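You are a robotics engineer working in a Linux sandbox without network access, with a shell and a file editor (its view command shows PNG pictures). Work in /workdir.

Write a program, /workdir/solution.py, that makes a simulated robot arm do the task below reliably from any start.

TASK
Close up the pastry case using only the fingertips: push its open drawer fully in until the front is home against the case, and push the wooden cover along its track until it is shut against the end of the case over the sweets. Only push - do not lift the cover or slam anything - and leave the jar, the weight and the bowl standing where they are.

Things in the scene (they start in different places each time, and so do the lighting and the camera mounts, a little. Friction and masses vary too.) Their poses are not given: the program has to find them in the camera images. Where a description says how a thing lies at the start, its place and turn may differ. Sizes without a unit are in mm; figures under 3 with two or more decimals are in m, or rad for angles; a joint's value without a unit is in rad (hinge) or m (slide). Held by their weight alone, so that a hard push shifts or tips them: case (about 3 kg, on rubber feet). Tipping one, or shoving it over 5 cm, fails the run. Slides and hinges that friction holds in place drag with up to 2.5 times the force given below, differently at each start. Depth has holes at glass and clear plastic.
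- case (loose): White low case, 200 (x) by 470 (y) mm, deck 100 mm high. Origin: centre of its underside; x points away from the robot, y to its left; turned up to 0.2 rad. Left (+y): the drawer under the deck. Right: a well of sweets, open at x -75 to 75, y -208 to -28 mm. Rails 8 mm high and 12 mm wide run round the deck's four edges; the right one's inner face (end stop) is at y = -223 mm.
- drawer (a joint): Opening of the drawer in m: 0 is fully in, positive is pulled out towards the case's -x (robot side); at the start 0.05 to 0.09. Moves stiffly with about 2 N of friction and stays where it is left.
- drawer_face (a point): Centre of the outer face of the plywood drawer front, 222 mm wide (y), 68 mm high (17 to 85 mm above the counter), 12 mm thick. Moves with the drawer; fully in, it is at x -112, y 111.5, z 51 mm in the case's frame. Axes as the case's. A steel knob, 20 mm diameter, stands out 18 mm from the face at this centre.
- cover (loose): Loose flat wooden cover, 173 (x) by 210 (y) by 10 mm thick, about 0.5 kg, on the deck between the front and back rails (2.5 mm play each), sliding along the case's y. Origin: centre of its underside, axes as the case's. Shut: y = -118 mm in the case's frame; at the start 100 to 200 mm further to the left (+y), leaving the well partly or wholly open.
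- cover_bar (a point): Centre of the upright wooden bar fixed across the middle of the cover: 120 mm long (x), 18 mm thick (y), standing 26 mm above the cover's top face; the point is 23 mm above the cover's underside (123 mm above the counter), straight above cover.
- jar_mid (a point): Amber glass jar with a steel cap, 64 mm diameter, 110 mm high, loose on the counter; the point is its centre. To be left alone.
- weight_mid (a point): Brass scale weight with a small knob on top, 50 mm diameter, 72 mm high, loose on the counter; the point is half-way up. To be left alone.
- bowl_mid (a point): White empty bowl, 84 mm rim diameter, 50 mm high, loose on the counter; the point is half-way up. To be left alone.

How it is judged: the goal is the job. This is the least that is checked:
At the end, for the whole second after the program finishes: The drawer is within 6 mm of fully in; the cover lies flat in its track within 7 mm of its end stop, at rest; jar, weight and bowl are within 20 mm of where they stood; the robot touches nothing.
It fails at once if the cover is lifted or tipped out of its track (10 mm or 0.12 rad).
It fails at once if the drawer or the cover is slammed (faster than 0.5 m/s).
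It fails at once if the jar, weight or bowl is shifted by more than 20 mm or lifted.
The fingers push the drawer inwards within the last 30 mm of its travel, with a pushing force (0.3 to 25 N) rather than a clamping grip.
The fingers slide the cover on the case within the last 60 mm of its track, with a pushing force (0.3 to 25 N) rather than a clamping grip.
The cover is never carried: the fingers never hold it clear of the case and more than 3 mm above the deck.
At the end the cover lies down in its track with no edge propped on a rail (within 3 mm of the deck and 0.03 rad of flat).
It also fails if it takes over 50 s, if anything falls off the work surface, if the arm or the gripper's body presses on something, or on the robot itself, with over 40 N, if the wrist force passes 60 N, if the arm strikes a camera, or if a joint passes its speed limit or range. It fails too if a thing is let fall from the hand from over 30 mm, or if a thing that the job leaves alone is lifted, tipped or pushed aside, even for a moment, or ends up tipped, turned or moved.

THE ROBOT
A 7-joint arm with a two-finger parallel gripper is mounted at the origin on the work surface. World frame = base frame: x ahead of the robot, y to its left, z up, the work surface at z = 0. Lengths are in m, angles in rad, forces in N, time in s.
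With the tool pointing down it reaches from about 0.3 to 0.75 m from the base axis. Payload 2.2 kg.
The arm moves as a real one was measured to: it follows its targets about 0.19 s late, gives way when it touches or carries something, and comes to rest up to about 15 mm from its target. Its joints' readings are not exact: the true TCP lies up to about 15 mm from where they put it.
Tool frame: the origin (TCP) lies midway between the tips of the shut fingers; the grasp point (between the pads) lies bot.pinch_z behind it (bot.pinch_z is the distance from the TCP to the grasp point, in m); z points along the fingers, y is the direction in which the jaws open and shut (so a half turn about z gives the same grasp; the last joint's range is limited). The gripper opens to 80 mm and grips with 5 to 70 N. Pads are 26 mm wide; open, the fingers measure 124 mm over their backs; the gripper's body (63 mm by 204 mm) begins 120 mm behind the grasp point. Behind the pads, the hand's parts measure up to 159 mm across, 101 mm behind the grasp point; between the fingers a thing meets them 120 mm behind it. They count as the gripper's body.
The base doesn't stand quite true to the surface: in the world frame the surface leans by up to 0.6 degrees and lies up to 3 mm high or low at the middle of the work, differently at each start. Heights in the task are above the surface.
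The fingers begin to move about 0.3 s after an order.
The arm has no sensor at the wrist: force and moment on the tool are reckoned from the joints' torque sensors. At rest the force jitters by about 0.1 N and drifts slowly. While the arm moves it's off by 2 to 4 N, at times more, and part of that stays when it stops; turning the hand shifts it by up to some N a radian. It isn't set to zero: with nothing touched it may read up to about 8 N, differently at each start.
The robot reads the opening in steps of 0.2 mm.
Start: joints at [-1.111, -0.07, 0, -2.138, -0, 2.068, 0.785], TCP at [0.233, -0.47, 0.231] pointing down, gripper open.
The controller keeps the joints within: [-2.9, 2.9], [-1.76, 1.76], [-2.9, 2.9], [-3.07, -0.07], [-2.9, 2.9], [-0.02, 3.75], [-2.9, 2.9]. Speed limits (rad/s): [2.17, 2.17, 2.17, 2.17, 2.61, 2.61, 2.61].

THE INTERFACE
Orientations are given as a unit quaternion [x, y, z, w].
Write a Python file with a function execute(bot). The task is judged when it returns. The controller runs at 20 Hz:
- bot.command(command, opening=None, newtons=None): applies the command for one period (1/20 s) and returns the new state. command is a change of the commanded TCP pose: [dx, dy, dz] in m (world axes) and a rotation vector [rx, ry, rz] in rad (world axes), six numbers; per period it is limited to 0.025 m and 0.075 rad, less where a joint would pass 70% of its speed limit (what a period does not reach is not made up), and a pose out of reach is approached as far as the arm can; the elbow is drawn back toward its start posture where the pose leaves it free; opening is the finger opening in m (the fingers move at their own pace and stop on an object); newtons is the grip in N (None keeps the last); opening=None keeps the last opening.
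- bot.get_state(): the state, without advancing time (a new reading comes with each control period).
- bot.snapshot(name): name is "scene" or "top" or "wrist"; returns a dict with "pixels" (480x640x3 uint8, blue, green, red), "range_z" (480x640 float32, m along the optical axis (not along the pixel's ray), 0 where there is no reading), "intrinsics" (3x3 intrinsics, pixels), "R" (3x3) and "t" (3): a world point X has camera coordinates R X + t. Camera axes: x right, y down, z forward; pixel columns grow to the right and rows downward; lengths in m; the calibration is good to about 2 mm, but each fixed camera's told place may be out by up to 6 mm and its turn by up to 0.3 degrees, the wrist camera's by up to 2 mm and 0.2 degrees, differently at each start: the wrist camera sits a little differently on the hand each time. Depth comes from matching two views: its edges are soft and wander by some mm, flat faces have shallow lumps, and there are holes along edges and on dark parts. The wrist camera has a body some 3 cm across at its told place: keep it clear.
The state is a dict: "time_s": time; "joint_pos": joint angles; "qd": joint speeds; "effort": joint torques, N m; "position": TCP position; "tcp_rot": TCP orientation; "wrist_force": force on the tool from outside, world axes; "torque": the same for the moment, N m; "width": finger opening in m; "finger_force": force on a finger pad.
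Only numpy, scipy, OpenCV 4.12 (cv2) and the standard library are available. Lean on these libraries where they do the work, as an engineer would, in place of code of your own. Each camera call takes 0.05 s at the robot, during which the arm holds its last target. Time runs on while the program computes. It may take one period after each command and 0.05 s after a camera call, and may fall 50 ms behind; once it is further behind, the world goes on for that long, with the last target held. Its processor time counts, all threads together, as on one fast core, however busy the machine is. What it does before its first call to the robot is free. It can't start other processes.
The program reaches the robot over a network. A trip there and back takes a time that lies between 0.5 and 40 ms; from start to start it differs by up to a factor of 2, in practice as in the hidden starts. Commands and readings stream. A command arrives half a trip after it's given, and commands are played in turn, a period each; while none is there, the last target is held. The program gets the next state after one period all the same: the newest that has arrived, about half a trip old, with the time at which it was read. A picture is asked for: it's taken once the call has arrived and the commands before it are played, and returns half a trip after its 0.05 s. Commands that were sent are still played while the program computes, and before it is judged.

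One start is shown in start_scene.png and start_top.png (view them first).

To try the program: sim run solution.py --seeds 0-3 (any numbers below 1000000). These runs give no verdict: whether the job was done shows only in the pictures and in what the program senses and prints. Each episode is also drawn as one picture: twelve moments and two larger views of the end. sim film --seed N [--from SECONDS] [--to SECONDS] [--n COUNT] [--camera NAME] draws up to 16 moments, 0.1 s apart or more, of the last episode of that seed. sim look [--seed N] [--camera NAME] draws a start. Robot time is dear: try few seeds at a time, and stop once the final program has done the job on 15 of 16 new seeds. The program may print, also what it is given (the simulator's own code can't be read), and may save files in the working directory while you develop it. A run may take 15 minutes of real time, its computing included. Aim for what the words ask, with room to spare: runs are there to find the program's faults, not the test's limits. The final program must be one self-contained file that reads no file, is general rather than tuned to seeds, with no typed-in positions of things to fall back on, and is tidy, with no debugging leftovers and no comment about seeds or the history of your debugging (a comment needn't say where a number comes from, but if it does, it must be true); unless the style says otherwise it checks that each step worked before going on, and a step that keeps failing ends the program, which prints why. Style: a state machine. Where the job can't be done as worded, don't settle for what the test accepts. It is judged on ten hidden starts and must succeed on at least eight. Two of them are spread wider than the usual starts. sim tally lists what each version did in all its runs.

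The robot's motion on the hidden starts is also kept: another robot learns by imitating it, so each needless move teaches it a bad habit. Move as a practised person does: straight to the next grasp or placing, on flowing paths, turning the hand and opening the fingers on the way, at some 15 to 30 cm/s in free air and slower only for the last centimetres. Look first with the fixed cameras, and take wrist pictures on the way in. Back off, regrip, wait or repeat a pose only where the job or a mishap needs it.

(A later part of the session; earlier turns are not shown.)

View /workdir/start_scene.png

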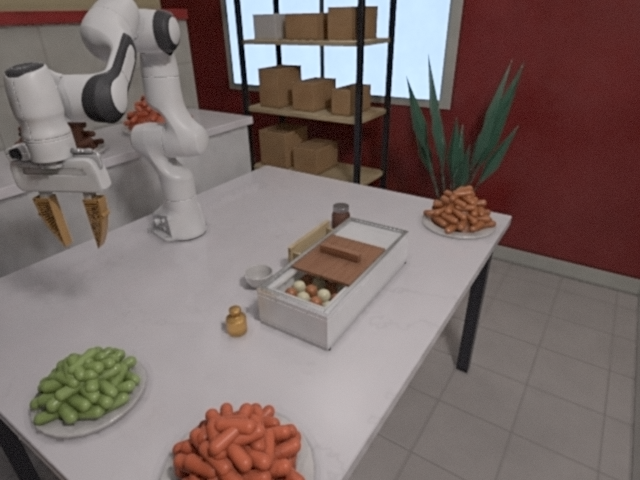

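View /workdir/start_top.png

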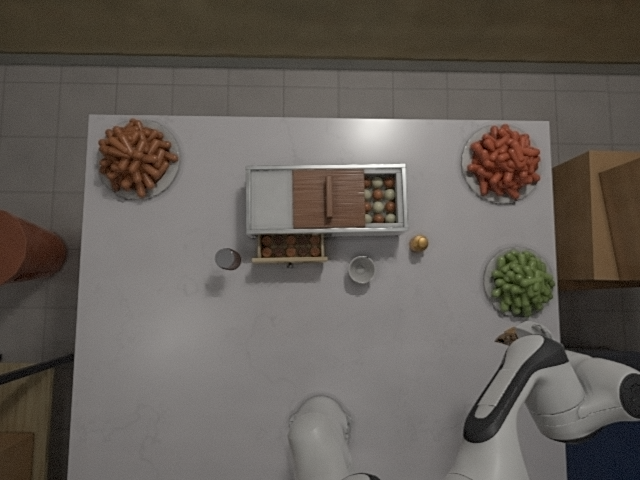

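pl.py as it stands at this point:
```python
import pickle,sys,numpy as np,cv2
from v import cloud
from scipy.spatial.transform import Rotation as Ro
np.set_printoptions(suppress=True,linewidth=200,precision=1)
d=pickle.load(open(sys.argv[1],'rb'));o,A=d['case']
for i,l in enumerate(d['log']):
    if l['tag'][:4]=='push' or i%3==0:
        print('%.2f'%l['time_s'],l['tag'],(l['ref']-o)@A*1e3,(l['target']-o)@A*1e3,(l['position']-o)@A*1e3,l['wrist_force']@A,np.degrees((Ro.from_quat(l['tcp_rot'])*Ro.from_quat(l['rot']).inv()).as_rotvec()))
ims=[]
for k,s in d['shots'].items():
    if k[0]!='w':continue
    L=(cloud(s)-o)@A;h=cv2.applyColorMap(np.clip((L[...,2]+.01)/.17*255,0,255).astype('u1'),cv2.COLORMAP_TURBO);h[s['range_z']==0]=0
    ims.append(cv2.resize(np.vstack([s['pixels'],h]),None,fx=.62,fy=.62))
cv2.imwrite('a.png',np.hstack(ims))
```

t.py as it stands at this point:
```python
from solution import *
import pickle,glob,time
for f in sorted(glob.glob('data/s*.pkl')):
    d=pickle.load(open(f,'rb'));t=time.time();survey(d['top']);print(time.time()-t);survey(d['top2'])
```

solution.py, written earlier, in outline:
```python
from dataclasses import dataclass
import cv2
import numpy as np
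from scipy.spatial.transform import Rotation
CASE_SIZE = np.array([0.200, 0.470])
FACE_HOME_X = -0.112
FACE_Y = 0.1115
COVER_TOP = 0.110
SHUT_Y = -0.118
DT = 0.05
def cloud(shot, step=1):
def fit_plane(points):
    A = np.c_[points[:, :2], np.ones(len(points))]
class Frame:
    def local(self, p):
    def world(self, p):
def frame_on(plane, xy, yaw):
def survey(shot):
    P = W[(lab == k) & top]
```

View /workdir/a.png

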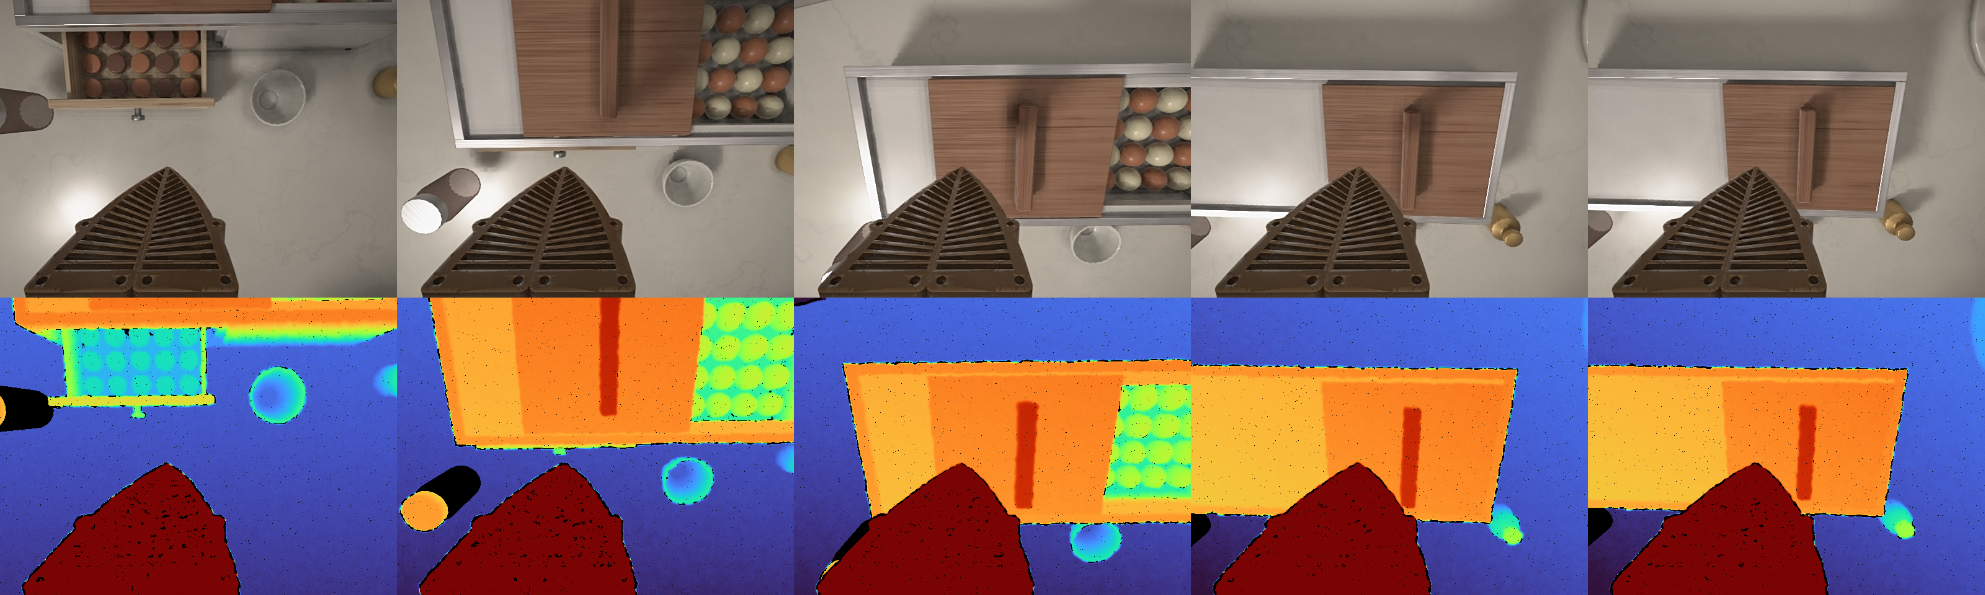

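```bash
cd /workdir; cat > m.py <<'E'
import pickle,sys,glob,numpy as np,cv2,time
from per import *
from scipy.stats import binned_statistic
np.set_printoptions(suppress=True,linewidth=200,precision=1)
def edge(along,out):
    if len(along)<30: return np.nan
    r=binned_statistic(along,out,'max',bins=10)[0]
    return np.nanmedian(r)
for f in sorted(glob.glob('logs/e*')):
    d=pickle.load(open(f,'rb'));case=Frame(*d['case']);print(f,d['bar'],d['face'])
    for k,s in d['shots'].items():
        if k[0]!='w':continue
        W,ok=cloud(s,2);fing=cv2.dilate((ok&(s['range_z'][::2,::2]<0.21)&(case.local(W)[...,2]>0.16)).astype('u1'),np.ones((9,9),'u1'))>0
        L=case.local(W[ok&~fing]);pl=fit_plane(L[abs(L[:,2])<0.03][::5])
        x,y,z=L.T;h=z-L[:,:2]@pl[:2]-pl[2]
        cov=(abs(x)<0.07)&(abs(h-.11)<.005); bar=(abs(x)<.09)&(abs(h-.136)<.008)
        top=(h>.098)&(h<.12)&(abs(x)<.125)&(abs(y)<.26)
        m=top&(y>0.02)&(y<.2)
        fr=(h>.075)&(h<.092)&(y>0.02)&(y<.2)&(x<-.08)&(x>-.25)
        m2=top&(abs(x)<.08)
        print(k,'tcp',case.local(s['state']['position'])*1e3,'plane',pl*1e3,'cov h,z',np.array([np.median(h[cov]),np.median(z[cov])])*1e3 if cov.any() else 0,'bar',np.median(L[bar],0)*1e3 if bar.any() else 0,
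          'front,face,left,right',np.array([-edge(y[m],-x[m]),-edge(y[fr],-x[fr]),edge(x[m2],y[m2]),-edge(x[m2],-y[m2])])*1e3)
    T=np.array([l['target'] for l in d['log']]);P=np.array([l['position'] for l in d['log']])
    for lag in range(3,8): print(lag,np.sqrt(((P[lag:50]-T[:50-lag])**2).mean(0))*1e3)
E
python3 m.py; python3 pl.py logs/e61_0.pkl | awk 'NR%2==0' | cut -c1-130
```

```text
logs/e61_0.pkl 0.06595320334675862 -0.17820423731678442
w1 tcp [-232.3   56.6  181.5] plane [ 20.4 -18.9  19.6] cov h,z [109.7 126.9] bar 0 front,face,left,right [ -96.2 -168.1  221.   -55.4]
w2 tcp [-86.8 106.3 199.9] plane [ 23.8 -15.7  17.1] cov h,z [109.9 126.3] bar [ 12.8  50.6 152. ] front,face,left,right [ -94.2 -104.2  222.3  -59.2]
w3 tcp [  3.5 122.7 177.3] plane [ 25.5 -16.5  15.2] cov h,z [109.9 124.7] bar [ 14.6  50.9 150.1] front,face,left,right [-35.4   nan 221.6 -60.7]
w4 tcp [  9.9 -94.  201.8] plane [ 18.7 -26.   12.1] cov h,z [109.9 126.4] bar [  19.3 -137.5  151.4] front,face,left,right [ -97.4    nan  140.2 -257.1]
w5 tcp [  8.5 -93.7 210.1] plane [ 18.9 -26.   12.4] cov h,z [109.9 126.6] bar [  16.4 -137.5  151.6] front,face,left,right [ -96.5    nan  152.8 -257.1]
3 [ 4.4 18.5  3.7]
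4 [4.8 7.8 1.9]
5 [8.  5.8 3.7]
6 [12.  16.6  6.2]
7 [16.3 28.4  8.7]
logs/e70_1.pkl 0.04231443888722375 -0.19625926904586444
w1 tcp [-258.9   58.9  185.1] plane [26.1 -0.8 12. ] cov h,z [107.7 117.8] bar 0 front,face,left,right [ -96.2 -188.3  229.6 -215.1]
w2 tcp [-93.2  84.7 199.6] plane [27.9 -3.3  7.7] cov h,z [109.8 117.5] bar [  9.9  36.6 143.4] front,face,left,right [ -94.9 -105.1  231.8  -72.4]
w3 tcp [  2.7  99.  174.4] plane [29.3 -6.8  5.7] cov h,z [109.9 115.8] bar [ 12.5  35.7 141.3] front,face,left,right [-39.2   nan 230.2 -74.4]
w4 tcp [  4.8 -77.1 198.6] plane [ 25.5 -14.    3.9] cov h,z [110.  116.2] bar [  10.7 -128.8  141.5] front,face,left,right [ -96.3    nan  160.6 -249. ]
w5 tcp [  4.2 -77.5 206.5] plane [ 25.7 -13.8   4.1] cov h,z [109.9 116.3] bar [   9.5 -128.6  141.8] front,face,left,right [ -97.8    nan  172.5 -248.8]
3 [ 3.4 19.3  3.5]
4 [3.1 8.2 2.1]
5 [8.1 5.7 2. ]
6 [13.4 16.8  2.8]
7 [19.  28.8  3.6]
0.27 travel [-444.8 -372.1  236.4] [-444.8 -372.1  236.4] [-452.2 -381.4  237.4] [-0.9 -3.2 -1.3] [ 0.1  0.2 -1.7]
0.57 travel [-405.6 -323.2  231. ] [-405.6 -323.2  231. ] [-436.6 -369.5  234.1] [-0.1 -4.6 -0.7] [ 0.9  1.5 -6.7]
0.87 travel [-355.1 -256.2  224. ] [-355.1 -256.2  224. ] [-386.4 -314.6  227.4] [ 0.2 -2.9 -1.6] [ 1.4  2.8 -9.7]
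1.17 travel [-308.  -186.7  217.1] [-308.  -186.7  217.1] [-334.7 -243.2  221.7] [ 1.2 -2.1 -0.6] [  1.3   3.1 -11.2]
1.47 travel [-267.1 -113.3  210.6] [-267.1 -113.3  210.6] [-290.  -171.1  214.8] [ 1.5 -2.4 -1.3] [  1.1   3.2 -11.2]
1.77 travel [-243.2  -33.3  205. ] [-243.2  -33.3  205. ] [-252.5  -94.8  208.3] [ 1.2 -1.5 -1.9] [ 0.8  3.  -9.5]
2.07 travel [-239.2   47.2  188.4] [-239.2   47.2  188.4] [-234.9  -11.5  201.9] [ 0.7 -2.  -1.7] [ 0.6  2.9 -6. ]
2.45 desc [-238.2   66.5  145.4] [-238.2   66.5  145.4] [-235.1   64.9  169.3] [ 1.4  1.3 -2. ] [-0.4  1.1  0.7]
2.75 desc [-238.2   66.5   87.2] [-238.2   66.5   87.2] [-236.8   61.4  137.6] [ 1.8 -0.5 -0.5] [-0.7 -0.2 -0.1]
3.05 desc [-213.2   66.5   55. ] [-213.2   66.5   55. ] [-234.9   60.9   82.3] [ 1.4 -0.4 -0.6] [-0.9 -0.6 -0.3]
3.15 push1 [-205.2   66.5   55. ] [-205.2   67.5   51.1] [-230.3   63.3   68.1] [ 0.9  0.5 -1.8] [-0.8 -0.4 -0.1]
3.25 push1 [-197.2   66.5   55. ] [-197.2   68.    49. ] [-222.7   66.4   59.9] [ 1.6 -0.2 -2.2] [-0.3 -0.1  0.2]
3.35 push1 [-189.2   66.5   55. ] [-189.2   67.9   48.2] [-213.    68.1   55.9] [ 0.1 -0.  -1.2] [-0.1  0.1  0.4]
3.45 push1 [-181.2   66.5   55. ] [-181.2   67.6   48.2] [-203.7   68.7   53.7] [ 0.8  0.2 -0.5] [0.  0.2 0.5]
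3.55 push1 [-173.2   66.5   55. ] [-173.2   67.1   48.5] [-195.2   68.7   52.5] [ 2.3  0.7 -1.7] [0.1 0.3 0.5]
3.65 push1 [-165.2   66.5   55. ] [-165.2   66.7   49. ] [-186.7   68.6   52.2] [ 0.2 -0.3 -1.1] [0.1 0.2 0.5]
3.75 push1 [-157.2   66.5   55. ] [-157.2   66.3   49.6] [-178.3   68.8   52.4] [-6.1 -0.4  0.4] [0.  0.2 0.5]
3.85 push1 [-149.7   66.5   55. ] [-149.7   65.8   50.2] [-173.4   68.5   51.3] [-4.5  1.7  1.8] [-0.1  0.3  0.5]
3.95 push1 [-144.3   66.5   55. ] [-144.3   65.4   50.9] [-167.6   68.2   51. ] [-4.   2.   1.9] [-0.2  0.2  0.6]
4.05 push1 [-140.3   66.5   55. ] [-140.3   65.1   51.7] [-161.1   68.1   50.9] [-4.3  2.5  0.7] [-0.2  0.1  0.6]
4.15 push1 [-137.3   66.5   55. ] [-137.3   64.8   52.6] [-154.9   68.1   51. ] [-3.6  2.3  0.8] [-0.1  0.   0.6]
4.25 push1 [-134.3   66.5   55. ] [-134.3   64.4   53.4] [-150.1   68.1   51. ] [-4.   2.   0.4] [-0.   0.1  0.6]
4.35 push1 [-131.3   66.5   55. ] [-131.3   64.1   54.2] [-146.5   68.1   51.1] [-5.   3.2 -0.3] [0.1 0.1 0.6]
4.45 push1 [-128.3   66.5   55. ] [-128.3   63.8   54.9] [-143.7   68.1   51.2] [-4.5  1.4 -1. ] [0.1 0.2 0.6]
4.55 push1 [-125.3   66.5   55. ] [-125.3   63.5   55.7] [-141.3   68.1   51.2] [-3.9  2.2 -1.3] [0.1 0.3 0.6]
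4.65 push1 [-122.3   66.5   55. ] [-122.3   63.2   56.4] [-138.9   68.    51.3] [-4.4  1.5 -0.8] [0.2 0.4 0.6]
4.75 push1 [-119.3   66.5   55. ] [-119.3   62.9   57.2] [-136.6   68.    51.4] [-3.7  2.6 -1.2] [0.2 0.5 0.6]
4.85 push1 [-116.3   66.5   55. ] [-116.3   62.6   57.9] [-134.2   68.    51.5] [-3.2  1.7 -0.7] [0.2 0.6 0.6]
4.95 push1 [-113.3   66.5   55. ] [-113.3   62.3   58.6] [-131.7   68.    51.6] [-3.6  1.2 -1.9] [0.3 0.7 0.6]
5.05 push1 [-110.3   66.5   55. ] [-110.3   62.    59.3] [-129.1   67.8   51.7] [-3.8  2.1 -1.9] [0.3 0.8 0.6]
5.15 push1 [-107.3   66.5   55. ] [-107.3   61.7   59.9] [-126.5   67.6   51.9] [-3.3  2.6 -1.5] [0.3 0.8 0.6]
5.25 push1 [-104.3   66.5   55. ] [-104.3   61.5   60.5] [-123.8   67.4   52.1] [-3.6  3.  -2.3] [0.3 0.9 0.6]
5.35 push1 [-101.3   66.5   55. ] [-101.3   61.3   61.1] [-121.    67.    52.5] [-3.7  1.9 -2.4] [0.4 0.9 0.6]
5.45 push1 [-98.3  66.5  55. ] [-98.3  61.3  61.6] [-118.1   66.6   53. ] [-4.4  1.  -2.3] [0.4 0.9 0.6]
5.55 push1 [-95.3  66.5  55. ] [-95.3  61.3  61.9] [-116.2   66.4   53. ] [-6.1  1.7 -0.5] [0.4 1.1 0.6]
5.65 push1 [-92.3  66.5  55. ] [-92.3  61.3  62.3] [-116.1   66.3   53.3] [-7.5  1.8 -2.2] [0.3 1.5 0.6]
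5.75 push1 [-89.3  66.5  55. ] [-89.3  61.3  62.7] [-116.    66.3   53.2] [-9.   1.7  0.5] [0.3 1.7 0.6]
5.85 push1 [-86.3  66.5  55. ] [-86.3  61.4  63. ] [-115.9   66.3   53.3] [-10.    1.3  -0.1] [0.3 2.  0.6]
5.95 push1 [-83.3  66.5  55. ] [-83.3  61.4  63.4] [-115.9   66.3   53.3] [-11.7   2.    0.6] [0.2 2.3 0.6]
6.05 rise [-85.1  66.5  55. ] [-85.1  61.4  63.6] [-115.8   66.3   53.3] [-12.7   1.7   1.4] [0.2 2.6 0.6]
6.35 rise [-132.3   66.5   73.3] [-132.3   61.4   81.9] [-116.5   66.1   53.3] [-6.5  2.4 -1.6] [0.6 0.6 0.5]
6.65 rise [-136.1   73.2  152.5] [-136.1   68.1  161. ] [-130.3   58.9   86.4] [ 0.9  0.4 -2.5] [ 0.6 -1.8 -0.1]
6.95 rise [-75.  115.5 179.5] [-75.  110.5 188. ] [-118.6   76.4  175.9] [ 0.2 -0.5  0.9] [ 0.8 -2.8  0.3]
7.33 hover [-24.  126.  176.4] [-24.  120.9 185. ] [-59.5 124.5 194.2] [ 0.6  0.7 -0.9] [ 0.9 -1.6  0.6]
7.63 hover [ -0. 126. 170.] [ -0.  120.9 178.6] [-17.2 122.6 185.5] [ 3. -1. -1.] [ 1.1 -1.3  0.5]
7.93 hover [ -0. 126. 170.] [ -0.  120.9 178.6] [  2.1 122.8 176.4] [ 1.4 -1.  -1.3] [ 1.2 -0.8  0.5]
8.23 hover [ -0. 126. 170.] [ -0.  120.9 178.6] [  3.4 122.9 177.3] [ 1.8 -0.1 -0.6] [ 1.1 -0.8  0.5]
8.62 desc2 [  0.  120.1 143.1] [ -2.1 117.1 146.9] [  3.  122.6 175.4] [ 0.9  0.2 -0. ] [ 0.9 -0.7  0.5]
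8.82 push2 [  0.  101.  135.9] [ -2.6  98.6 133. ] [ -1.1 119.3 157.1] [ 0.9  0.1 -0.2] [0.7 0.4 0.2]
8.92 push2 [ -0.   91.  135.9] [ -2.3  88.6 129.7] [ -2.3 112.4 144.3] [ 0.5  0.5 -1.8] [ 0.6  0.7 -0.4]
9.02 push2 [ -0.   81.  135.9] [ -1.8  78.6 128.5] [ -2.8 103.3 135.4] [ 1.5 -1.1 -2.2] [ 0.5  0.9 -0.7]
9.12 push2 [ -0.   71.  135.9] [ -1.3  68.6 128.9] [ -2.7  93.3 130.8] [ 0.8 -0.8 -1.2] [ 0.3  1.  -0.8]
9.22 push2 [ -0.   61.  135.9] [ -0.7  58.6 130. ] [ -3.   82.8 129.3] [ 1.4  0.5 -1.2] [ 0.2  0.9 -0.8]
9.32 push2 [ -0.   51.  135.9] [ -0.1  48.6 131.3] [ -3.6  72.2 129.3] [ 1.2  1.  -0.8] [ 0.1  0.9 -0.8]
9.42 push2 [ -0.   41.  135.9] [  0.7  38.6 132.6] [ -3.9  62.7 129.8] [ 1.5 -0.  -1.9] [ 0.   0.8 -0.8]
9.52 push2 [  0.   31.  135.9] [  1.5  28.6 133.8] [ -3.4  54.1 131.1] [ 1.5  1.8 -0.7] [-0.   0.6 -0.7]
9.62 push2 [ -0.   21.  135.9] [  2.1  18.6 134.6] [ -2.5  44.8 133. ] [ 1.3  3.  -0.6] [-0.1  0.4 -0.6]
9.72 push2 [ -0.   11.  135.9] [  2.5   8.6 135.1] [ -1.4  34.8 134.8] [ 0.8  2.4 -0.7] [-0.2  0.1 -0.6]
9.82 push2 [  0.    1.  135.9] [  2.8  -1.4 135.3] [ -0.3  24.4 136.1] [ 0.6  1.8 -1.1] [-0.3 -0.1 -0.5]
9.92 push2 [ -0.   -9.  135.9] [  2.8 -11.4 135.2] [  0.5  13.9 136.6] [-0.1  2.1 -0.8] [-0.4 -0.2 -0.5]
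10.02 push2 [ -0.  -19.  135.9] [  2.7 -21.4 135.1] [  0.7   3.7 136.7] [ 0.   2.5 -0.2] [-0.4 -0.3 -0.5]
10.12 push2 [ -0.  -29.  135.9] [  2.5 -31.4 134.9] [  0.8  -6.2 136.7] [-0.   2.6 -0.1] [-0.5 -0.4 -0.5]
10.22 push2 [ -0.  -39.  135.9] [  2.4 -41.4 134.7] [  0.9 -16.2 136.8] [ 0.5  1.5 -1.1] [-0.6 -0.5 -0.4]
10.32 push2 [ -0.  -49.  135.9] [  2.2 -51.4 134.6] [  0.8 -26.3 136.9] [0.  2.5 0.3] [-0.7 -0.6 -0.4]
10.42 push2 [ -0.  -59.  135.9] [  2.  -61.4 134.4] [  0.7 -36.5 136.9] [0.5 2.5 0.1] [-0.8 -0.6 -0.4]
10.52 push2 [ -0.  -68.8 135.9] [  1.9 -71.2 134.2] [  0.6 -46.5 137. ] [0.8 2.8 0.3] [-0.8 -0.6 -0.4]
10.62 push2 [ -0.  -76.4 135.9] [  1.8 -78.8 133.9] [  0.5 -56.6 137. ] [ 1.   2.  -0.1] [-0.8 -0.6 -0.4]
10.72 push2 [ -0.  -81.8 135.9] [  1.7 -84.2 133.7] [  0.5 -66.2 137.1] [0.4 1.5 0.7] [-0.8 -0.6 -0.4]
10.82 push2 [ -0.  -85.8 135.9] [  1.6 -88.1 133.5] [  0.4 -74.4 137.1] [1.  2.4 0.8] [-0.8 -0.6 -0.4]
10.92 push2 [ -0.  -88.8 135.9] [  1.5 -91.2 133.2] [  0.4 -80.4 137.1] [0.4 2.5 0.3] [-0.8 -0.6 -0.4]
11.02 push2 [ -0.  -91.8 135.9] [  1.4 -94.2 133. ] [  0.3 -84.2 137.2] [0.7 2.9 1. ] [-0.8 -0.6 -0.4]
11.12 push2 [  0.  -94.8 135.9] [  1.4 -97.2 132.7] [  0.3 -86.7 137.2] [0.1 3.1 0.5] [-0.8 -0.5 -0.4]
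11.22 push2 [ -0.  -97.8 135.9] [   1.3 -100.2  132.5] [  0.3 -88.8 137.2] [-0.4  2.4  1.5] [-0.7 -0.5 -0.3]
11.32 push2 [  -0.  -100.8  135.9] [   1.2 -103.2  132.2] [  0.2 -91.1 137.2] [0.  2.4 1.4] [-0.7 -0.5 -0.3]
11.42 push2 [  -0.  -103.8  135.9] [   1.2 -106.2  131.9] [  0.2 -93.9 137.2] [0.2 2.5 1.8] [-0.7 -0.5 -0.3]
11.52 push2 [  -0.  -106.8  135.9] [   1.2 -109.2  131.7] [  0.2 -96.9 137.2] [0.4 2.3 2.1] [-0.7 -0.5 -0.3]
11.62 push2 [   0.  -109.8  135.9] [   1.1 -112.2  131.4] [   0.2 -100.   137.2] [-0.5  2.8  1.4] [-0.7 -0.5 -0.3]
11.72 push2 [  -0.  -112.8  135.9] [   1.1 -115.2  131.2] [   0.1 -103.   137.2] [-0.5  2.5  1.5] [-0.7 -0.5 -0.3]
11.82 push2 [  -0.  -115.8  135.9] [   1.1 -118.2  130.9] [   0.1 -105.9  137.2] [-0.9  2.4  1.6] [-0.7 -0.5 -0.3]
11.92 push2 [  -0.  -118.8  135.9] [   1.  -121.2  130.6] [   0.1 -108.8  137.2] [-0.4  2.6  1.9] [-0.7 -0.5 -0.3]
12.02 push2 [  -0.  -121.8  135.9] [   1.  -124.2  130.4] [   0.1 -111.7  137.2] [0.  2.2 2.3] [-0.7 -0.5 -0.3]
12.12 push2 [   0.  -124.8  135.9] [   1.  -127.2  130.1] [   0.  -114.6  137.2] [-0.2  2.7  2.9] [-0.7 -0.5 -0.3]
12.22 push2 [   0.  -127.8  135.9] [   1.  -130.2  129.8] [   0.  -117.5  137.2] [-0.2  3.5  2.7] [-0.7 -0.5 -0.3]
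12.32 push2 [  -0.  -130.8  135.9] [   1.  -133.2  129.6] [  -0.  -120.5  137.2] [-0.7  3.   3.4] [-0.7 -0.5 -0.3]
12.42 push2 [  -0.  -133.8  135.9] [   1.  -136.2  129.3] [  -0.  -121.8  137.2] [-1.1  4.6  4.1] [-0.5 -0.4 -0.4]
12.52 push2 [  -0.  -136.8  135.9] [   1.  -139.2  129. ] [  -0.1 -121.9  137.2] [-1.4  6.1  5.1] [-0.4 -0.3 -0.3]
12.62 push2 [  -0.  -139.8  135.9] [   1.  -142.2  128.8] [  -0.1 -122.1  137.2] [-1.2  7.4  5.3] [-0.2 -0.2 -0.3]
12.72 push2 [   0.  -142.8  135.9] [   1.1 -145.2  128.5] [  -0.2 -122.2  137.2] [-1.6  8.6  5.3] [-0.  -0.1 -0.3]
12.82 push2 [  -0.  -145.8  135.9] [   1.1 -148.2  128.2] [  -0.2 -122.3  137.2] [-1.6  9.7  5.4] [ 0.2  0.  -0.3]
12.97 out [  -0.  -139.6  136.6] [   1.1 -142.   128.8] [  -0.3 -122.5  137.2] [-1.5 11.2  5.5] [ 0.5  0.2 -0.3]
13.27 out [  -0.2 -100.6  172.8] [   0.9 -103.   165. ] [   0.7 -120.1  137.3] [ 1.3 -0.2 -0.9] [ 0.7  0.2 -0.1]
13.57 out [ -0.3 -92.6 214.4] [  0.9 -94.9 206.6] [   9.6 -100.1  170.1] [ 1.5 -0.5 -2.1] [ 0.8 -0.6  0.5]
13.95 out [ -0.3 -92.4 217.2] [  0.9 -94.8 209.4] [  9.  -93.7 210.3] [ 0.8  0.5 -2.6] [ 0.7 -1.3  0.6]
14.25 out [ -0.3 -92.4 217.2] [  0.9 -94.8 209.4] [  8.5 -93.7 210.1] [ 1.4  0.5 -1.6] [ 0.7 -1.2  0.6]
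```

```bash
cd /workdir; cat > solution.py <<'E'
"""Close the pastry case with the fingertips: push the drawer home, then slide the cover shut.

The top camera finds the case. Wrist pictures taken on the way tie the case to the arm's own
readings and check each result. Both pushes are made with shut fingers and end on a felt stop.
Lengths are in m, forces in N; positions are in the case's frame unless called world.
"""
from collections import deque
from dataclasses import dataclass
from enum import Enum, auto

import cv2
import numpy as np
from scipy.interpolate import BSpline
from scipy.spatial.transform import Rotation, Slerp

# The case
CASE_WIDTH, CASE_LENGTH = 0.200, 0.470
FACE_HOME_X, FACE_Y, FRONT_THICKNESS = -0.112, 0.1115, 0.012
COVER_TOP, COVER_SHUT_Y, BAR_THICKNESS = 0.110, -0.118, 0.018

# The arm and hand
PERIOD = 0.05
LAG_PERIODS = 5
MAX_STEP = 0.024
GRIP = 15.0
FINGER_HALF_WIDTH = 0.013
FINGER_BACK = 0.007             # from the TCP to a finger's back where it meets the bar
WRIST_TO_TIP = 0.32
UPRIGHT_REACH = (0.31, 0.70)    # distances from the base that are easy with the hand upright

# The motion
TRAVEL_SPEED, NEAR_SPEED, PICTURE_SPEED, PUSH_SPEED, SEAT_SPEED = 0.28, 0.20, 0.14, 0.10, 0.04
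ACCELERATION = 0.6
DRAWER_LANES = FACE_Y + np.array([0.05, -0.05, 0.085, -0.085])  # beside the knob, best first
DRAWER_TIP_Z, COVER_TIP_Z = 0.057, COVER_TOP + 0.012
DRAWER_LEAN = 0.15              # the tips lead, so that they meet the front first
STANDOFF, RUN_UP = 0.06, 0.025

# The checks
SEAT_FORCE, JAM_FORCE, BUMP_FORCE = 4.0, 16.0, 15.0
DRAWER_TOLERANCE, COVER_TOLERANCE = 0.004, 0.005
MAX_TRIES = 3


class Mishap(Exception):
    """A step did not work."""


# ---------------------------------------------------------------- seeing

@dataclass
class Frame:
    origin: np.ndarray
    axes: np.ndarray

    def local(self, points):
        return (points - self.origin) @ self.axes

    def world(self, points):
        return self.origin + np.asarray(points) @ self.axes.T

    def shifted(self, shift):
        return Frame(self.world(shift), self.axes)


def point_cloud(shot, stride=1):
    """World point of each pixel, and whether it has a reading."""
    k, depth = shot["intrinsics"], shot["range_z"][::stride, ::stride]
    rows, cols = np.indices(depth.shape) * stride
    seen = np.stack([(cols - k[0, 2]) / k[0, 0] * depth,
                     (rows - k[1, 2]) / k[1, 1] * depth, depth], axis=-1)
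    return (seen - shot["t"]) @ shot["R"], depth > 0


def fit_counter(points):
    """Upward normal and offset (normal . p = offset) of the counter among the points."""
    points = points[np.abs(points[:, 2]) < 0.035][::7]
    if len(points) < 100:
        raise Mishap("the counter is not in view")
    design = np.c_[points[:, :2], np.ones(len(points))]
    plane = np.array([0.0, 0.0, np.median(points[:, 2])])
    for band in (0.015, 0.008, 0.005):
        near = np.abs(points[:, 2] - design @ plane) < band
        plane = np.linalg.lstsq(design[near], points[near, 2], rcond=None)[0]
    normal = np.array([-plane[0], -plane[1], 1.0])
    return normal / np.linalg.norm(normal), plane[2] / np.linalg.norm(normal)


def within(points, what, x, y, z):
    """The points inside a box, where the named part must be."""
    low, high = np.array([x, y, z]).T
    part = points[np.all((points > low) & (points < high), axis=1)]
    if len(part) < 30:
        raise Mishap(f"{what} is not in view")
    return part


def outline(part, axis, sign):
    """Coordinate of the part's side that faces along sign * axis: the median over strips."""
    along, out = part[:, 1 - axis], sign * part[:, axis]
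    strip = np.floor(along / 0.01)
    return sign * np.median([out[strip == s].max() for s in np.unique(strip)])


def bar_position(points):
    return np.median(within(points, "the cover's bar", (-0.05, 0.05), (-0.17, 0.17), (0.125, 0.15))[:, 1])


def drawer_front(points):
    """Points on the top edge of the drawer's front, while it stands clear of the case."""
    part = within(points, "the drawer's front",
                  (-0.26, -0.13), (FACE_Y - 0.135, FACE_Y + 0.135), (0.070, 0.095))
    middle = within(part, "the drawer's front", (-1, 1), (FACE_Y - 0.08, FACE_Y + 0.08), (0, 1))
    return part[np.abs(part[:, 0] - np.median(middle[:, 0])) < FRONT_THICKNESS]


def find_case(world, valid):
    """The case's frame, from the outline of its top."""
    normal, offset = fit_counter(world[valid])
    height = world @ normal - offset
    top = valid & (height > 0.09) & (height < 0.15)
    mask = cv2.morphologyEx(top.astype(np.uint8), cv2.MORPH_CLOSE, np.ones((3, 3), np.uint8))
    contours, _ = cv2.findContours(mask, cv2.RETR_EXTERNAL, cv2.CHAIN_APPROX_SIMPLE)
    for contour in sorted(contours, key=cv2.contourArea, reverse=True)[:3]:
        # Filling covers the well; opening drops small things that stand against the case.
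        solid = cv2.drawContours(np.zeros_like(mask), [contour], -1, 1, cv2.FILLED)
        solid = cv2.morphologyEx(solid, cv2.MORPH_OPEN, cv2.getStructuringElement(cv2.MORPH_ELLIPSE, (29, 29)))
        points = world[top & (solid > 0)]
        if len(points) < 1000:
            continue
        points = points - np.outer(points @ normal - offset, normal)
        centre, size, degrees = cv2.minAreaRect(points[:, :2].astype(np.float32))
        if np.allclose(sorted(size), (CASE_WIDTH, CASE_LENGTH), atol=0.025):
            yaw = np.radians((degrees + 45) % 90 - 45)
            left = np.cross(normal, [np.cos(yaw), np.sin(yaw), 0])
            left /= np.linalg.norm(left)
            origin = np.r_[centre, (offset - normal[:2] @ centre) / normal[2]]
            return Frame(origin, np.c_[np.cross(left, normal), left, normal])
    raise Mishap("nothing of the case's size is in view")


def free_lane(points, face_x):
    """The y at which to push the drawer, clear of the things on the counter."""
    x, y, z = points.T
    drawer = (x > face_x - 0.03) & (np.abs(y - FACE_Y) < 0.125)
    things = points[(z > 0.03) & (z < 0.16) & (x < -0.125) & ~drawer]
    ahead = np.maximum(face_x - STANDOFF - things[:, 0], 0)
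    room = []
    for lane in DRAWER_LANES:
        nearest = np.sort(np.hypot(ahead, things[:, 1] - lane))
        room.append(min(nearest[5], 0.07) if len(nearest) > 5 else 0.07)  # stray points don't count
    if max(room) < 0.035:
        raise Mishap("there is no room for the fingers in front of the drawer")
    return DRAWER_LANES[np.argmax(room)]


def wrist_points(shot, case, tip):
    """Points of a wrist picture, with z above the counter, and the counter's z in the case's frame.

    The hand's true tilt differs from its reading, so the points are levelled about the tip.
    """
    world, valid = point_cloud(shot, stride=2)
    points, tip = case.local(world), case.local(tip)
    fingers = valid & (points[..., 2] > tip[2] - 0.02) & np.all(np.abs(points[..., :2] - tip[:2]) < 0.045, axis=-1)
    fingers &= points[..., 2] > COVER_TOP + 0.05
    points = points[valid & (cv2.dilate(fingers.astype(np.uint8), np.ones((7, 7), np.uint8)) == 0)]
    normal, offset = fit_counter(points)
    level = Rotation.align_vectors([[0, 0, 1]], [normal])[0].as_matrix()
    tip_height = normal @ tip - offset
    return (points - tip) @ level.T + np.r_[tip[:2], tip_height], tip[2] - tip_height


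# ---------------------------------------------------------------- moving

def sample_path(controls, start_speed, top_speed, end_speed):
    """One point per period along a smooth curve, within the speed and acceleration limits."""
    knots = np.r_[0, 0, np.linspace(0, 1, len(controls) - 1), 1, 1]
    path = BSpline(knots, np.array(controls), 2)(np.linspace(0, 1, 200))
    steps = np.linalg.norm(np.diff(path, axis=0), axis=1) + 1e-9
    arc = np.r_[0, np.cumsum(steps)]
    speed = np.sqrt(np.minimum(start_speed ** 2 + 2 * ACCELERATION * arc,
                               end_speed ** 2 + 2 * ACCELERATION * (arc[-1] - arc))).clip(max=top_speed)
    times = np.r_[0, np.cumsum(2 * steps / (speed[1:] + speed[:-1]))]
    ticks = np.linspace(0, times[-1], max(2, round(times[-1] / PERIOD)) + 1)[1:]
    return np.stack([np.interp(ticks, times, column) for column in path.T], axis=1)


class Arm:
    """Streams world-frame paths to the robot, with the fingers shut."""

    def __init__(self, bot):
        self.bot = bot
        self.state = bot.get_state()
        self.free_force = self.state["wrist_force"]
        self.target = self.position
        self.rotation = Rotation.from_quat(self.state["tcp_rot"])
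        self.goals = deque([self.position] * (LAG_PERIODS + 1), maxlen=LAG_PERIODS + 1)
        self.trim = np.zeros(3)     # added to the goal to take out the arm's standing error

    @property
    def position(self):
        return np.array(self.state["position"])

    @property
    def goal(self):
        return self.goals[-1]

    def step(self, goal, rotation):
        self.goals.append(goal)
        move = goal + self.trim - self.target
        move *= MAX_STEP / max(np.linalg.norm(move), MAX_STEP)
        turn = (rotation * self.rotation.inv()).as_rotvec()
        self.state = self.bot.command(np.r_[move, turn], opening=0.0, newtons=GRIP)
        self.target, self.rotation = self.target + move, rotation

    def glide(self, controls, rotation, top_speed, end_speed, unloading=False):
        """Flow on along a curve shaped by the control points, turning the hand on the way.

        When unloading, the goal lies beyond the thing just pushed and is drawn back at once.
        """
        velocity = (self.goals[-1] - self.goals[-2]) / PERIOD
        speed = top_speed if unloading else np.linalg.norm(velocity)
        lead = [self.goal + 0.12 * velocity] if speed > 0.05 and not unloading else []
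        path = sample_path([self.goal, *lead, *controls], speed, top_speed, end_speed)
        turn = Slerp([0, 1], Rotation.concatenate([self.rotation, rotation]))
        share = np.linspace(0, 1, len(path) + 1)[1:]
        for goal, eased in zip(path, share ** 2 * (3 - 2 * share)):
            self.trim *= 0.9
            self.step(goal, turn(eased))
            if not unloading and np.linalg.norm(self.state["wrist_force"] - self.free_force) > BUMP_FORCE:
                raise Mishap("the hand met something on its way")

    def push(self, direction, stop, seat_force):
        """Push straight until the fingers stall against a stop, expected at the given point.

        Also ends on a jam, or well past the expected stop; the caller checks the result.
        """
        places, forces = [], []
        while (self.goal - stop) @ direction < 0.07:
            left = (stop - self.position) @ direction
            places.append(left)
            forces.append(-self.state["wrist_force"] @ direction)
            force = np.mean(forces[-2:])
            stalled = len(places) > 8 and places[-4] - left < 0.0015
            seated = stalled and left < 0.015 and force > np.median(forces[-25:]) + seat_force
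            if seated or force > np.median(forces[:4]) + JAM_FORCE or left < -0.025:
                return
            error = (self.goals[0] + self.goals[1]) / 2 - self.position
            error -= (error @ direction) * direction
            self.trim = np.clip(self.trim + 0.1 * (error - error.clip(-0.002, 0.002)), -0.02, 0.02)
            speed = np.clip(3.0 * (left - 0.015), SEAT_SPEED, PUSH_SPEED)
            self.step(self.goal + speed * PERIOD * direction, self.rotation)


# ---------------------------------------------------------------- the job

class State(Enum):
    LOOK = auto()
    REACH_DRAWER = auto()
    PUSH_DRAWER = auto()
    CHECK_DRAWER = auto()
    PUSH_COVER = auto()
    CHECK_COVER = auto()
    DONE = auto()


class Job:
    def __init__(self, bot):
        self.bot, self.arm = bot, Arm(bot)
        self.case = self.face_x = self.bar_y = self.lane = None
        self.failures = {state: 0 for state in State}

    def run(self):
        # state: (what to do, next state if it worked, next state if it did not)
        table = {
            State.LOOK: (self.look, State.REACH_DRAWER, State.LOOK),
            State.REACH_DRAWER: (self.reach_drawer, State.PUSH_DRAWER, State.REACH_DRAWER),
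            State.PUSH_DRAWER: (self.push_drawer, State.CHECK_DRAWER, State.REACH_DRAWER),
            State.CHECK_DRAWER: (self.check_drawer, State.PUSH_COVER, State.REACH_DRAWER),
            State.PUSH_COVER: (self.push_cover, State.CHECK_COVER, State.CHECK_COVER),
            State.CHECK_COVER: (self.check_cover, State.DONE, State.PUSH_COVER),
        }
        state = State.LOOK
        while state is not State.DONE:
            action, onward, again = table[state]
            try:
                action()
                state = onward
            except Mishap as mishap:
                self.failures[state] += 1
                print(f"{state.name} failed: {mishap}")
                if state is not State.LOOK:
                    self.rise_clear()
                if self.failures[state] >= MAX_TRIES:
                    print(f"Giving up: {state.name} failed {MAX_TRIES} times.")
                    return
                state = again
        print("The drawer is home and the cover is shut.")

    def hand(self, place, lean):
        """Hand square to the case, tips leaning away from the robot as near to lean as reach allows."""
        radius = np.linalg.norm(self.case.world(place)[:2])
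        most, least = (radius - np.array(UPRIGHT_REACH)) / WRIST_TO_TIP
        down = Rotation.from_matrix(self.case.axes @ np.diag([1.0, -1.0, -1.0]))
        return down * Rotation.from_rotvec([0, np.clip(lean, least, most), 0])

    def drawer_hand(self):
        return self.hand([self.face_x - STANDOFF, self.lane, 0], DRAWER_LEAN)

    def cover_hand(self):
        return self.hand([0, self.bar_y + STANDOFF, 0], 0.0)

    def glide(self, controls, *args, **kwargs):
        self.arm.glide(self.case.world(controls), *args, **kwargs)

    def wrist_view(self):
        """Take a wrist picture and set the case's height by it; returns its points."""
        points, counter_z = wrist_points(self.bot.snapshot("wrist"), self.case, self.arm.position)
        self.case = self.case.shifted([0, 0, counter_z])
        return points

    def rise_clear(self):
        x, y, z = self.case.local(self.arm.position)
        if z < 0.16:
            self.glide([[x, y, z + 0.02], [x, y, 0.18]], self.arm.rotation, NEAR_SPEED, 0, unloading=True)

    def look(self):
        world, valid = point_cloud(self.bot.snapshot("top"))
        valid &= (world[..., 0] > 0.17) & (world[..., 0] < 1.0) & (np.abs(world[..., 1]) < 0.6)
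        self.case = find_case(world, valid)
        points = self.case.local(world[valid])
        self.bar_y = bar_position(points)
        self.face_x = np.median(drawer_front(points)[:, 0]) - FRONT_THICKNESS / 2
        self.lane = free_lane(points, self.face_x)

    def reach_drawer(self):
        """Travel above the things on the counter to over the lane, and sight the drawer from there."""
        above = np.array([self.face_x - STANDOFF, self.lane, 0.15])
        via = above + 0.12 * (self.case.local(self.arm.goal) - above)
        via[2] = 0.19
        self.glide([via, above], self.drawer_hand(), TRAVEL_SPEED, PICTURE_SPEED)
        points = self.wrist_view()
        if self.failures[State.CHECK_DRAWER] == 0:
            front = drawer_front(points)
            face_x = np.median(front[:, 0]) - FRONT_THICKNESS / 2
            middle = np.percentile(front[:, 1], [1, 99]).mean()
            self.case = self.case.shifted([face_x - self.face_x, middle - FACE_Y, 0])

    def push_drawer(self):
        start_x = self.face_x - FINGER_HALF_WIDTH - RUN_UP
        self.glide([[self.face_x - STANDOFF, self.lane, DRAWER_TIP_Z], [start_x, self.lane, DRAWER_TIP_Z]],
                   self.drawer_hand(), NEAR_SPEED, PUSH_SPEED)
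        stop = self.case.world([FACE_HOME_X - FINGER_HALF_WIDTH, self.lane, DRAWER_TIP_Z])
        self.arm.push(self.case.axes[:, 0], stop, SEAT_FORCE * (1 + self.failures[State.CHECK_DRAWER]))

    def check_drawer(self):
        """Come off the front and rise towards the cover, measuring the drawer on the way."""
        x, y, z = self.case.local(self.arm.position)
        self.glide([[x - 0.01, y, z], [x - 0.035, y, z], [x - 0.035, y, 0.12], [x - 0.02, y, 0.15]],
                   self.arm.rotation, NEAR_SPEED, PICTURE_SPEED, unloading=True)
        points = self.wrist_view()
        drawer_span = (FACE_Y - 0.1, FACE_Y + 0.1)
        case_x = outline(within(points, "the case's front", (-0.125, -0.06), drawer_span, (0.098, 0.115)), 0, -1)
        case_y = outline(within(points, "the case's left end", (-0.09, 0), (0.2, 0.26), (0.098, 0.115)), 1, 1)
        face_x = outline(within(points, "the drawer's front", (-0.25, -0.06), drawer_span, (0.075, 0.115)), 0, -1)
        shift = [case_x + CASE_WIDTH / 2, case_y - CASE_LENGTH / 2, 0]
        self.case, self.face_x = self.case.shifted(shift), face_x - shift[0]
        opening = FACE_HOME_X - self.face_x
        print(f"Drawer: {1000 * opening:.1f} mm from home.")
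        if opening > DRAWER_TOLERANCE:
            raise Mishap("the drawer is still open")

    def push_cover(self):
        touch = BAR_THICKNESS / 2 + FINGER_BACK
        start_y = self.bar_y + touch + RUN_UP
        self.glide([[-0.05, start_y + 0.04, 0.155], [0, start_y + 0.03, COVER_TIP_Z], [0, start_y, COVER_TIP_Z]],
                   self.cover_hand(), NEAR_SPEED, PUSH_SPEED)
        stop = self.case.world([0, COVER_SHUT_Y + touch, COVER_TIP_Z])
        self.arm.push(-self.case.axes[:, 1], stop, SEAT_FORCE * (1 + self.failures[State.CHECK_COVER]))

    def check_cover(self):
        """Come off the bar and rise clear, then measure how far the cover is from its stop."""
        x, y, z = self.case.local(self.arm.position)
        self.glide([[x, y + 0.01, z], [x, y + 0.03, z], [x, y + 0.035, 0.19]],
                   self.arm.rotation, NEAR_SPEED, 0, unloading=True)
        points = self.wrist_view()
        self.bar_y = bar_position(points)
        case_y = outline(within(points, "the case's right end", (-0.05, 0.05), (-0.27, -0.2), (0.098, 0.115)), 1, -1)
        gap = (self.bar_y - case_y) - (COVER_SHUT_Y + CASE_LENGTH / 2)
        print(f"Cover: {1000 * gap:.1f} mm from its stop.")
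        if gap > COVER_TOLERANCE:
            raise Mishap("the cover is still open")


def execute(bot):
    Job(bot).run()
E
cat > t.py <<'E'
from solution import *
import pickle,glob,time
np.set_printoptions(suppress=True,linewidth=200,precision=1)
class B:
    def __init__(s,d):s.d=d
    def get_state(s):return s.d['state']
    def snapshot(s,n):return s.d[n]
for f in sorted(glob.glob('data/s*.pkl')):
    d=pickle.load(open(f,'rb'));t=time.time();j=Job(B(d));j.look();print(j.case.origin*1e3,j.case.axes[1,0],j.face_x,j.bar_y,j.lane,time.time()-t)
for f in sorted(glob.glob('logs/e*')):
    d=pickle.load(open(f,'rb'));case=Frame(*d['case'])
    for k in ('w2','w3','w4','w5'):
        s=d['shots'][k];t=time.time();P,z=wrist_points(s,case,s['state']['position']);t=time.time()-t
        o=[z,t,bar_position(P)]
        for z0 in (0.098,0.104,0.106):
          for box,ax,sg in [(((-.125,-.06),(0,.2)),0,-1),(((.06,.14),(-.2,.2)),0,1),(((-.05,.05),(.2,.27)),1,1),(((-.05,.05),(-.28,-.2)),1,-1)]:
            try:o.append(outline(within(P,'',*box,(z0,.115)),ax,sg))
            except Mishap:o.append(np.nan)
        print(k,np.array(o)*1e3)
E
python3 t.py
```

```text
[704.9 -54.    5.1] -0.18572959548088055 -0.19480247406276546 0.0418630667029573 0.1615 0.17754483222961426
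[ 617.  -135.3    1.1] 0.035912960697902986 -0.1660882605813097 0.03323952908530453 0.1615 0.1104276180267334
[619.1  80.2   1. ] -0.163020076497727 -0.18720930580271886 0.0008398083726151749 0.1615 0.0957179069519043
[610.5 -16.4  -7.3] 0.17375796909467883 -0.1769265288076763 0.06521326031697464 0.1615 0.08434295654296875
[684.9   0.1  -1.9] -0.171840271741829 -0.18932934076441948 0.06257351766094012 0.1615 0.06070232391357422
[666.8 -33.1  -3.6] -0.11244803596299824 -0.168718830049368 0.02159186201887375 0.1615 0.1026766300201416
[686.9 -65.4   5.2] -0.041089257805887576 -0.20079839605094113 0.05395435297876089 0.1615 0.0897667407989502
[560.8  51.3   2.4] -0.0989745605327948 -0.1747378532958434 -0.017382823248771963 0.1615 0.10100054740905762
w2 [ 13.5  30.1  51.3 -95.9  72.9 223.7   nan -94.3  72.9 220.3   nan -93.2  72.9 219.3   nan]
w3 [ 13.4  25.3  51.2 -93.9 105.5 222.7   nan -91.6 105.2 219.1   nan -90.3 105.1 218.1   nan]
w4 [  14.8   22.5 -136.2  -96.1  102.2    nan -254.6  -95.9  101.7    nan -251.6  -95.   101.3    nan -251. ]
w5 [  15.1   23.  -135.9  -96.3  101.9    nan -254.1  -95.1  101.6    nan -251.9  -94.2  101.3    nan -251.1]
w2 [  5.   21.5  36.8 -97.2  67.6 231.7   nan -95.5  67.2 228.3   nan -94.5  67.2 227.    nan]
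w3 [  5.1  21.7  36.1 -85.3 103.4 229.7   nan -89.7 102.7 226.5   nan -88.8 102.5 225.5   nan]
w4 [   5.2   21.7 -127.9  -96.8  100.7    nan -247.5  -96.1  100.2    nan -244.1  -94.8  100.     nan -243.7]
w5 [   5.4   21.3 -127.7  -97.6  100.8    nan -247.4  -96.8  100.2    nan -244.4  -95.1   99.8    nan -243.3]
```

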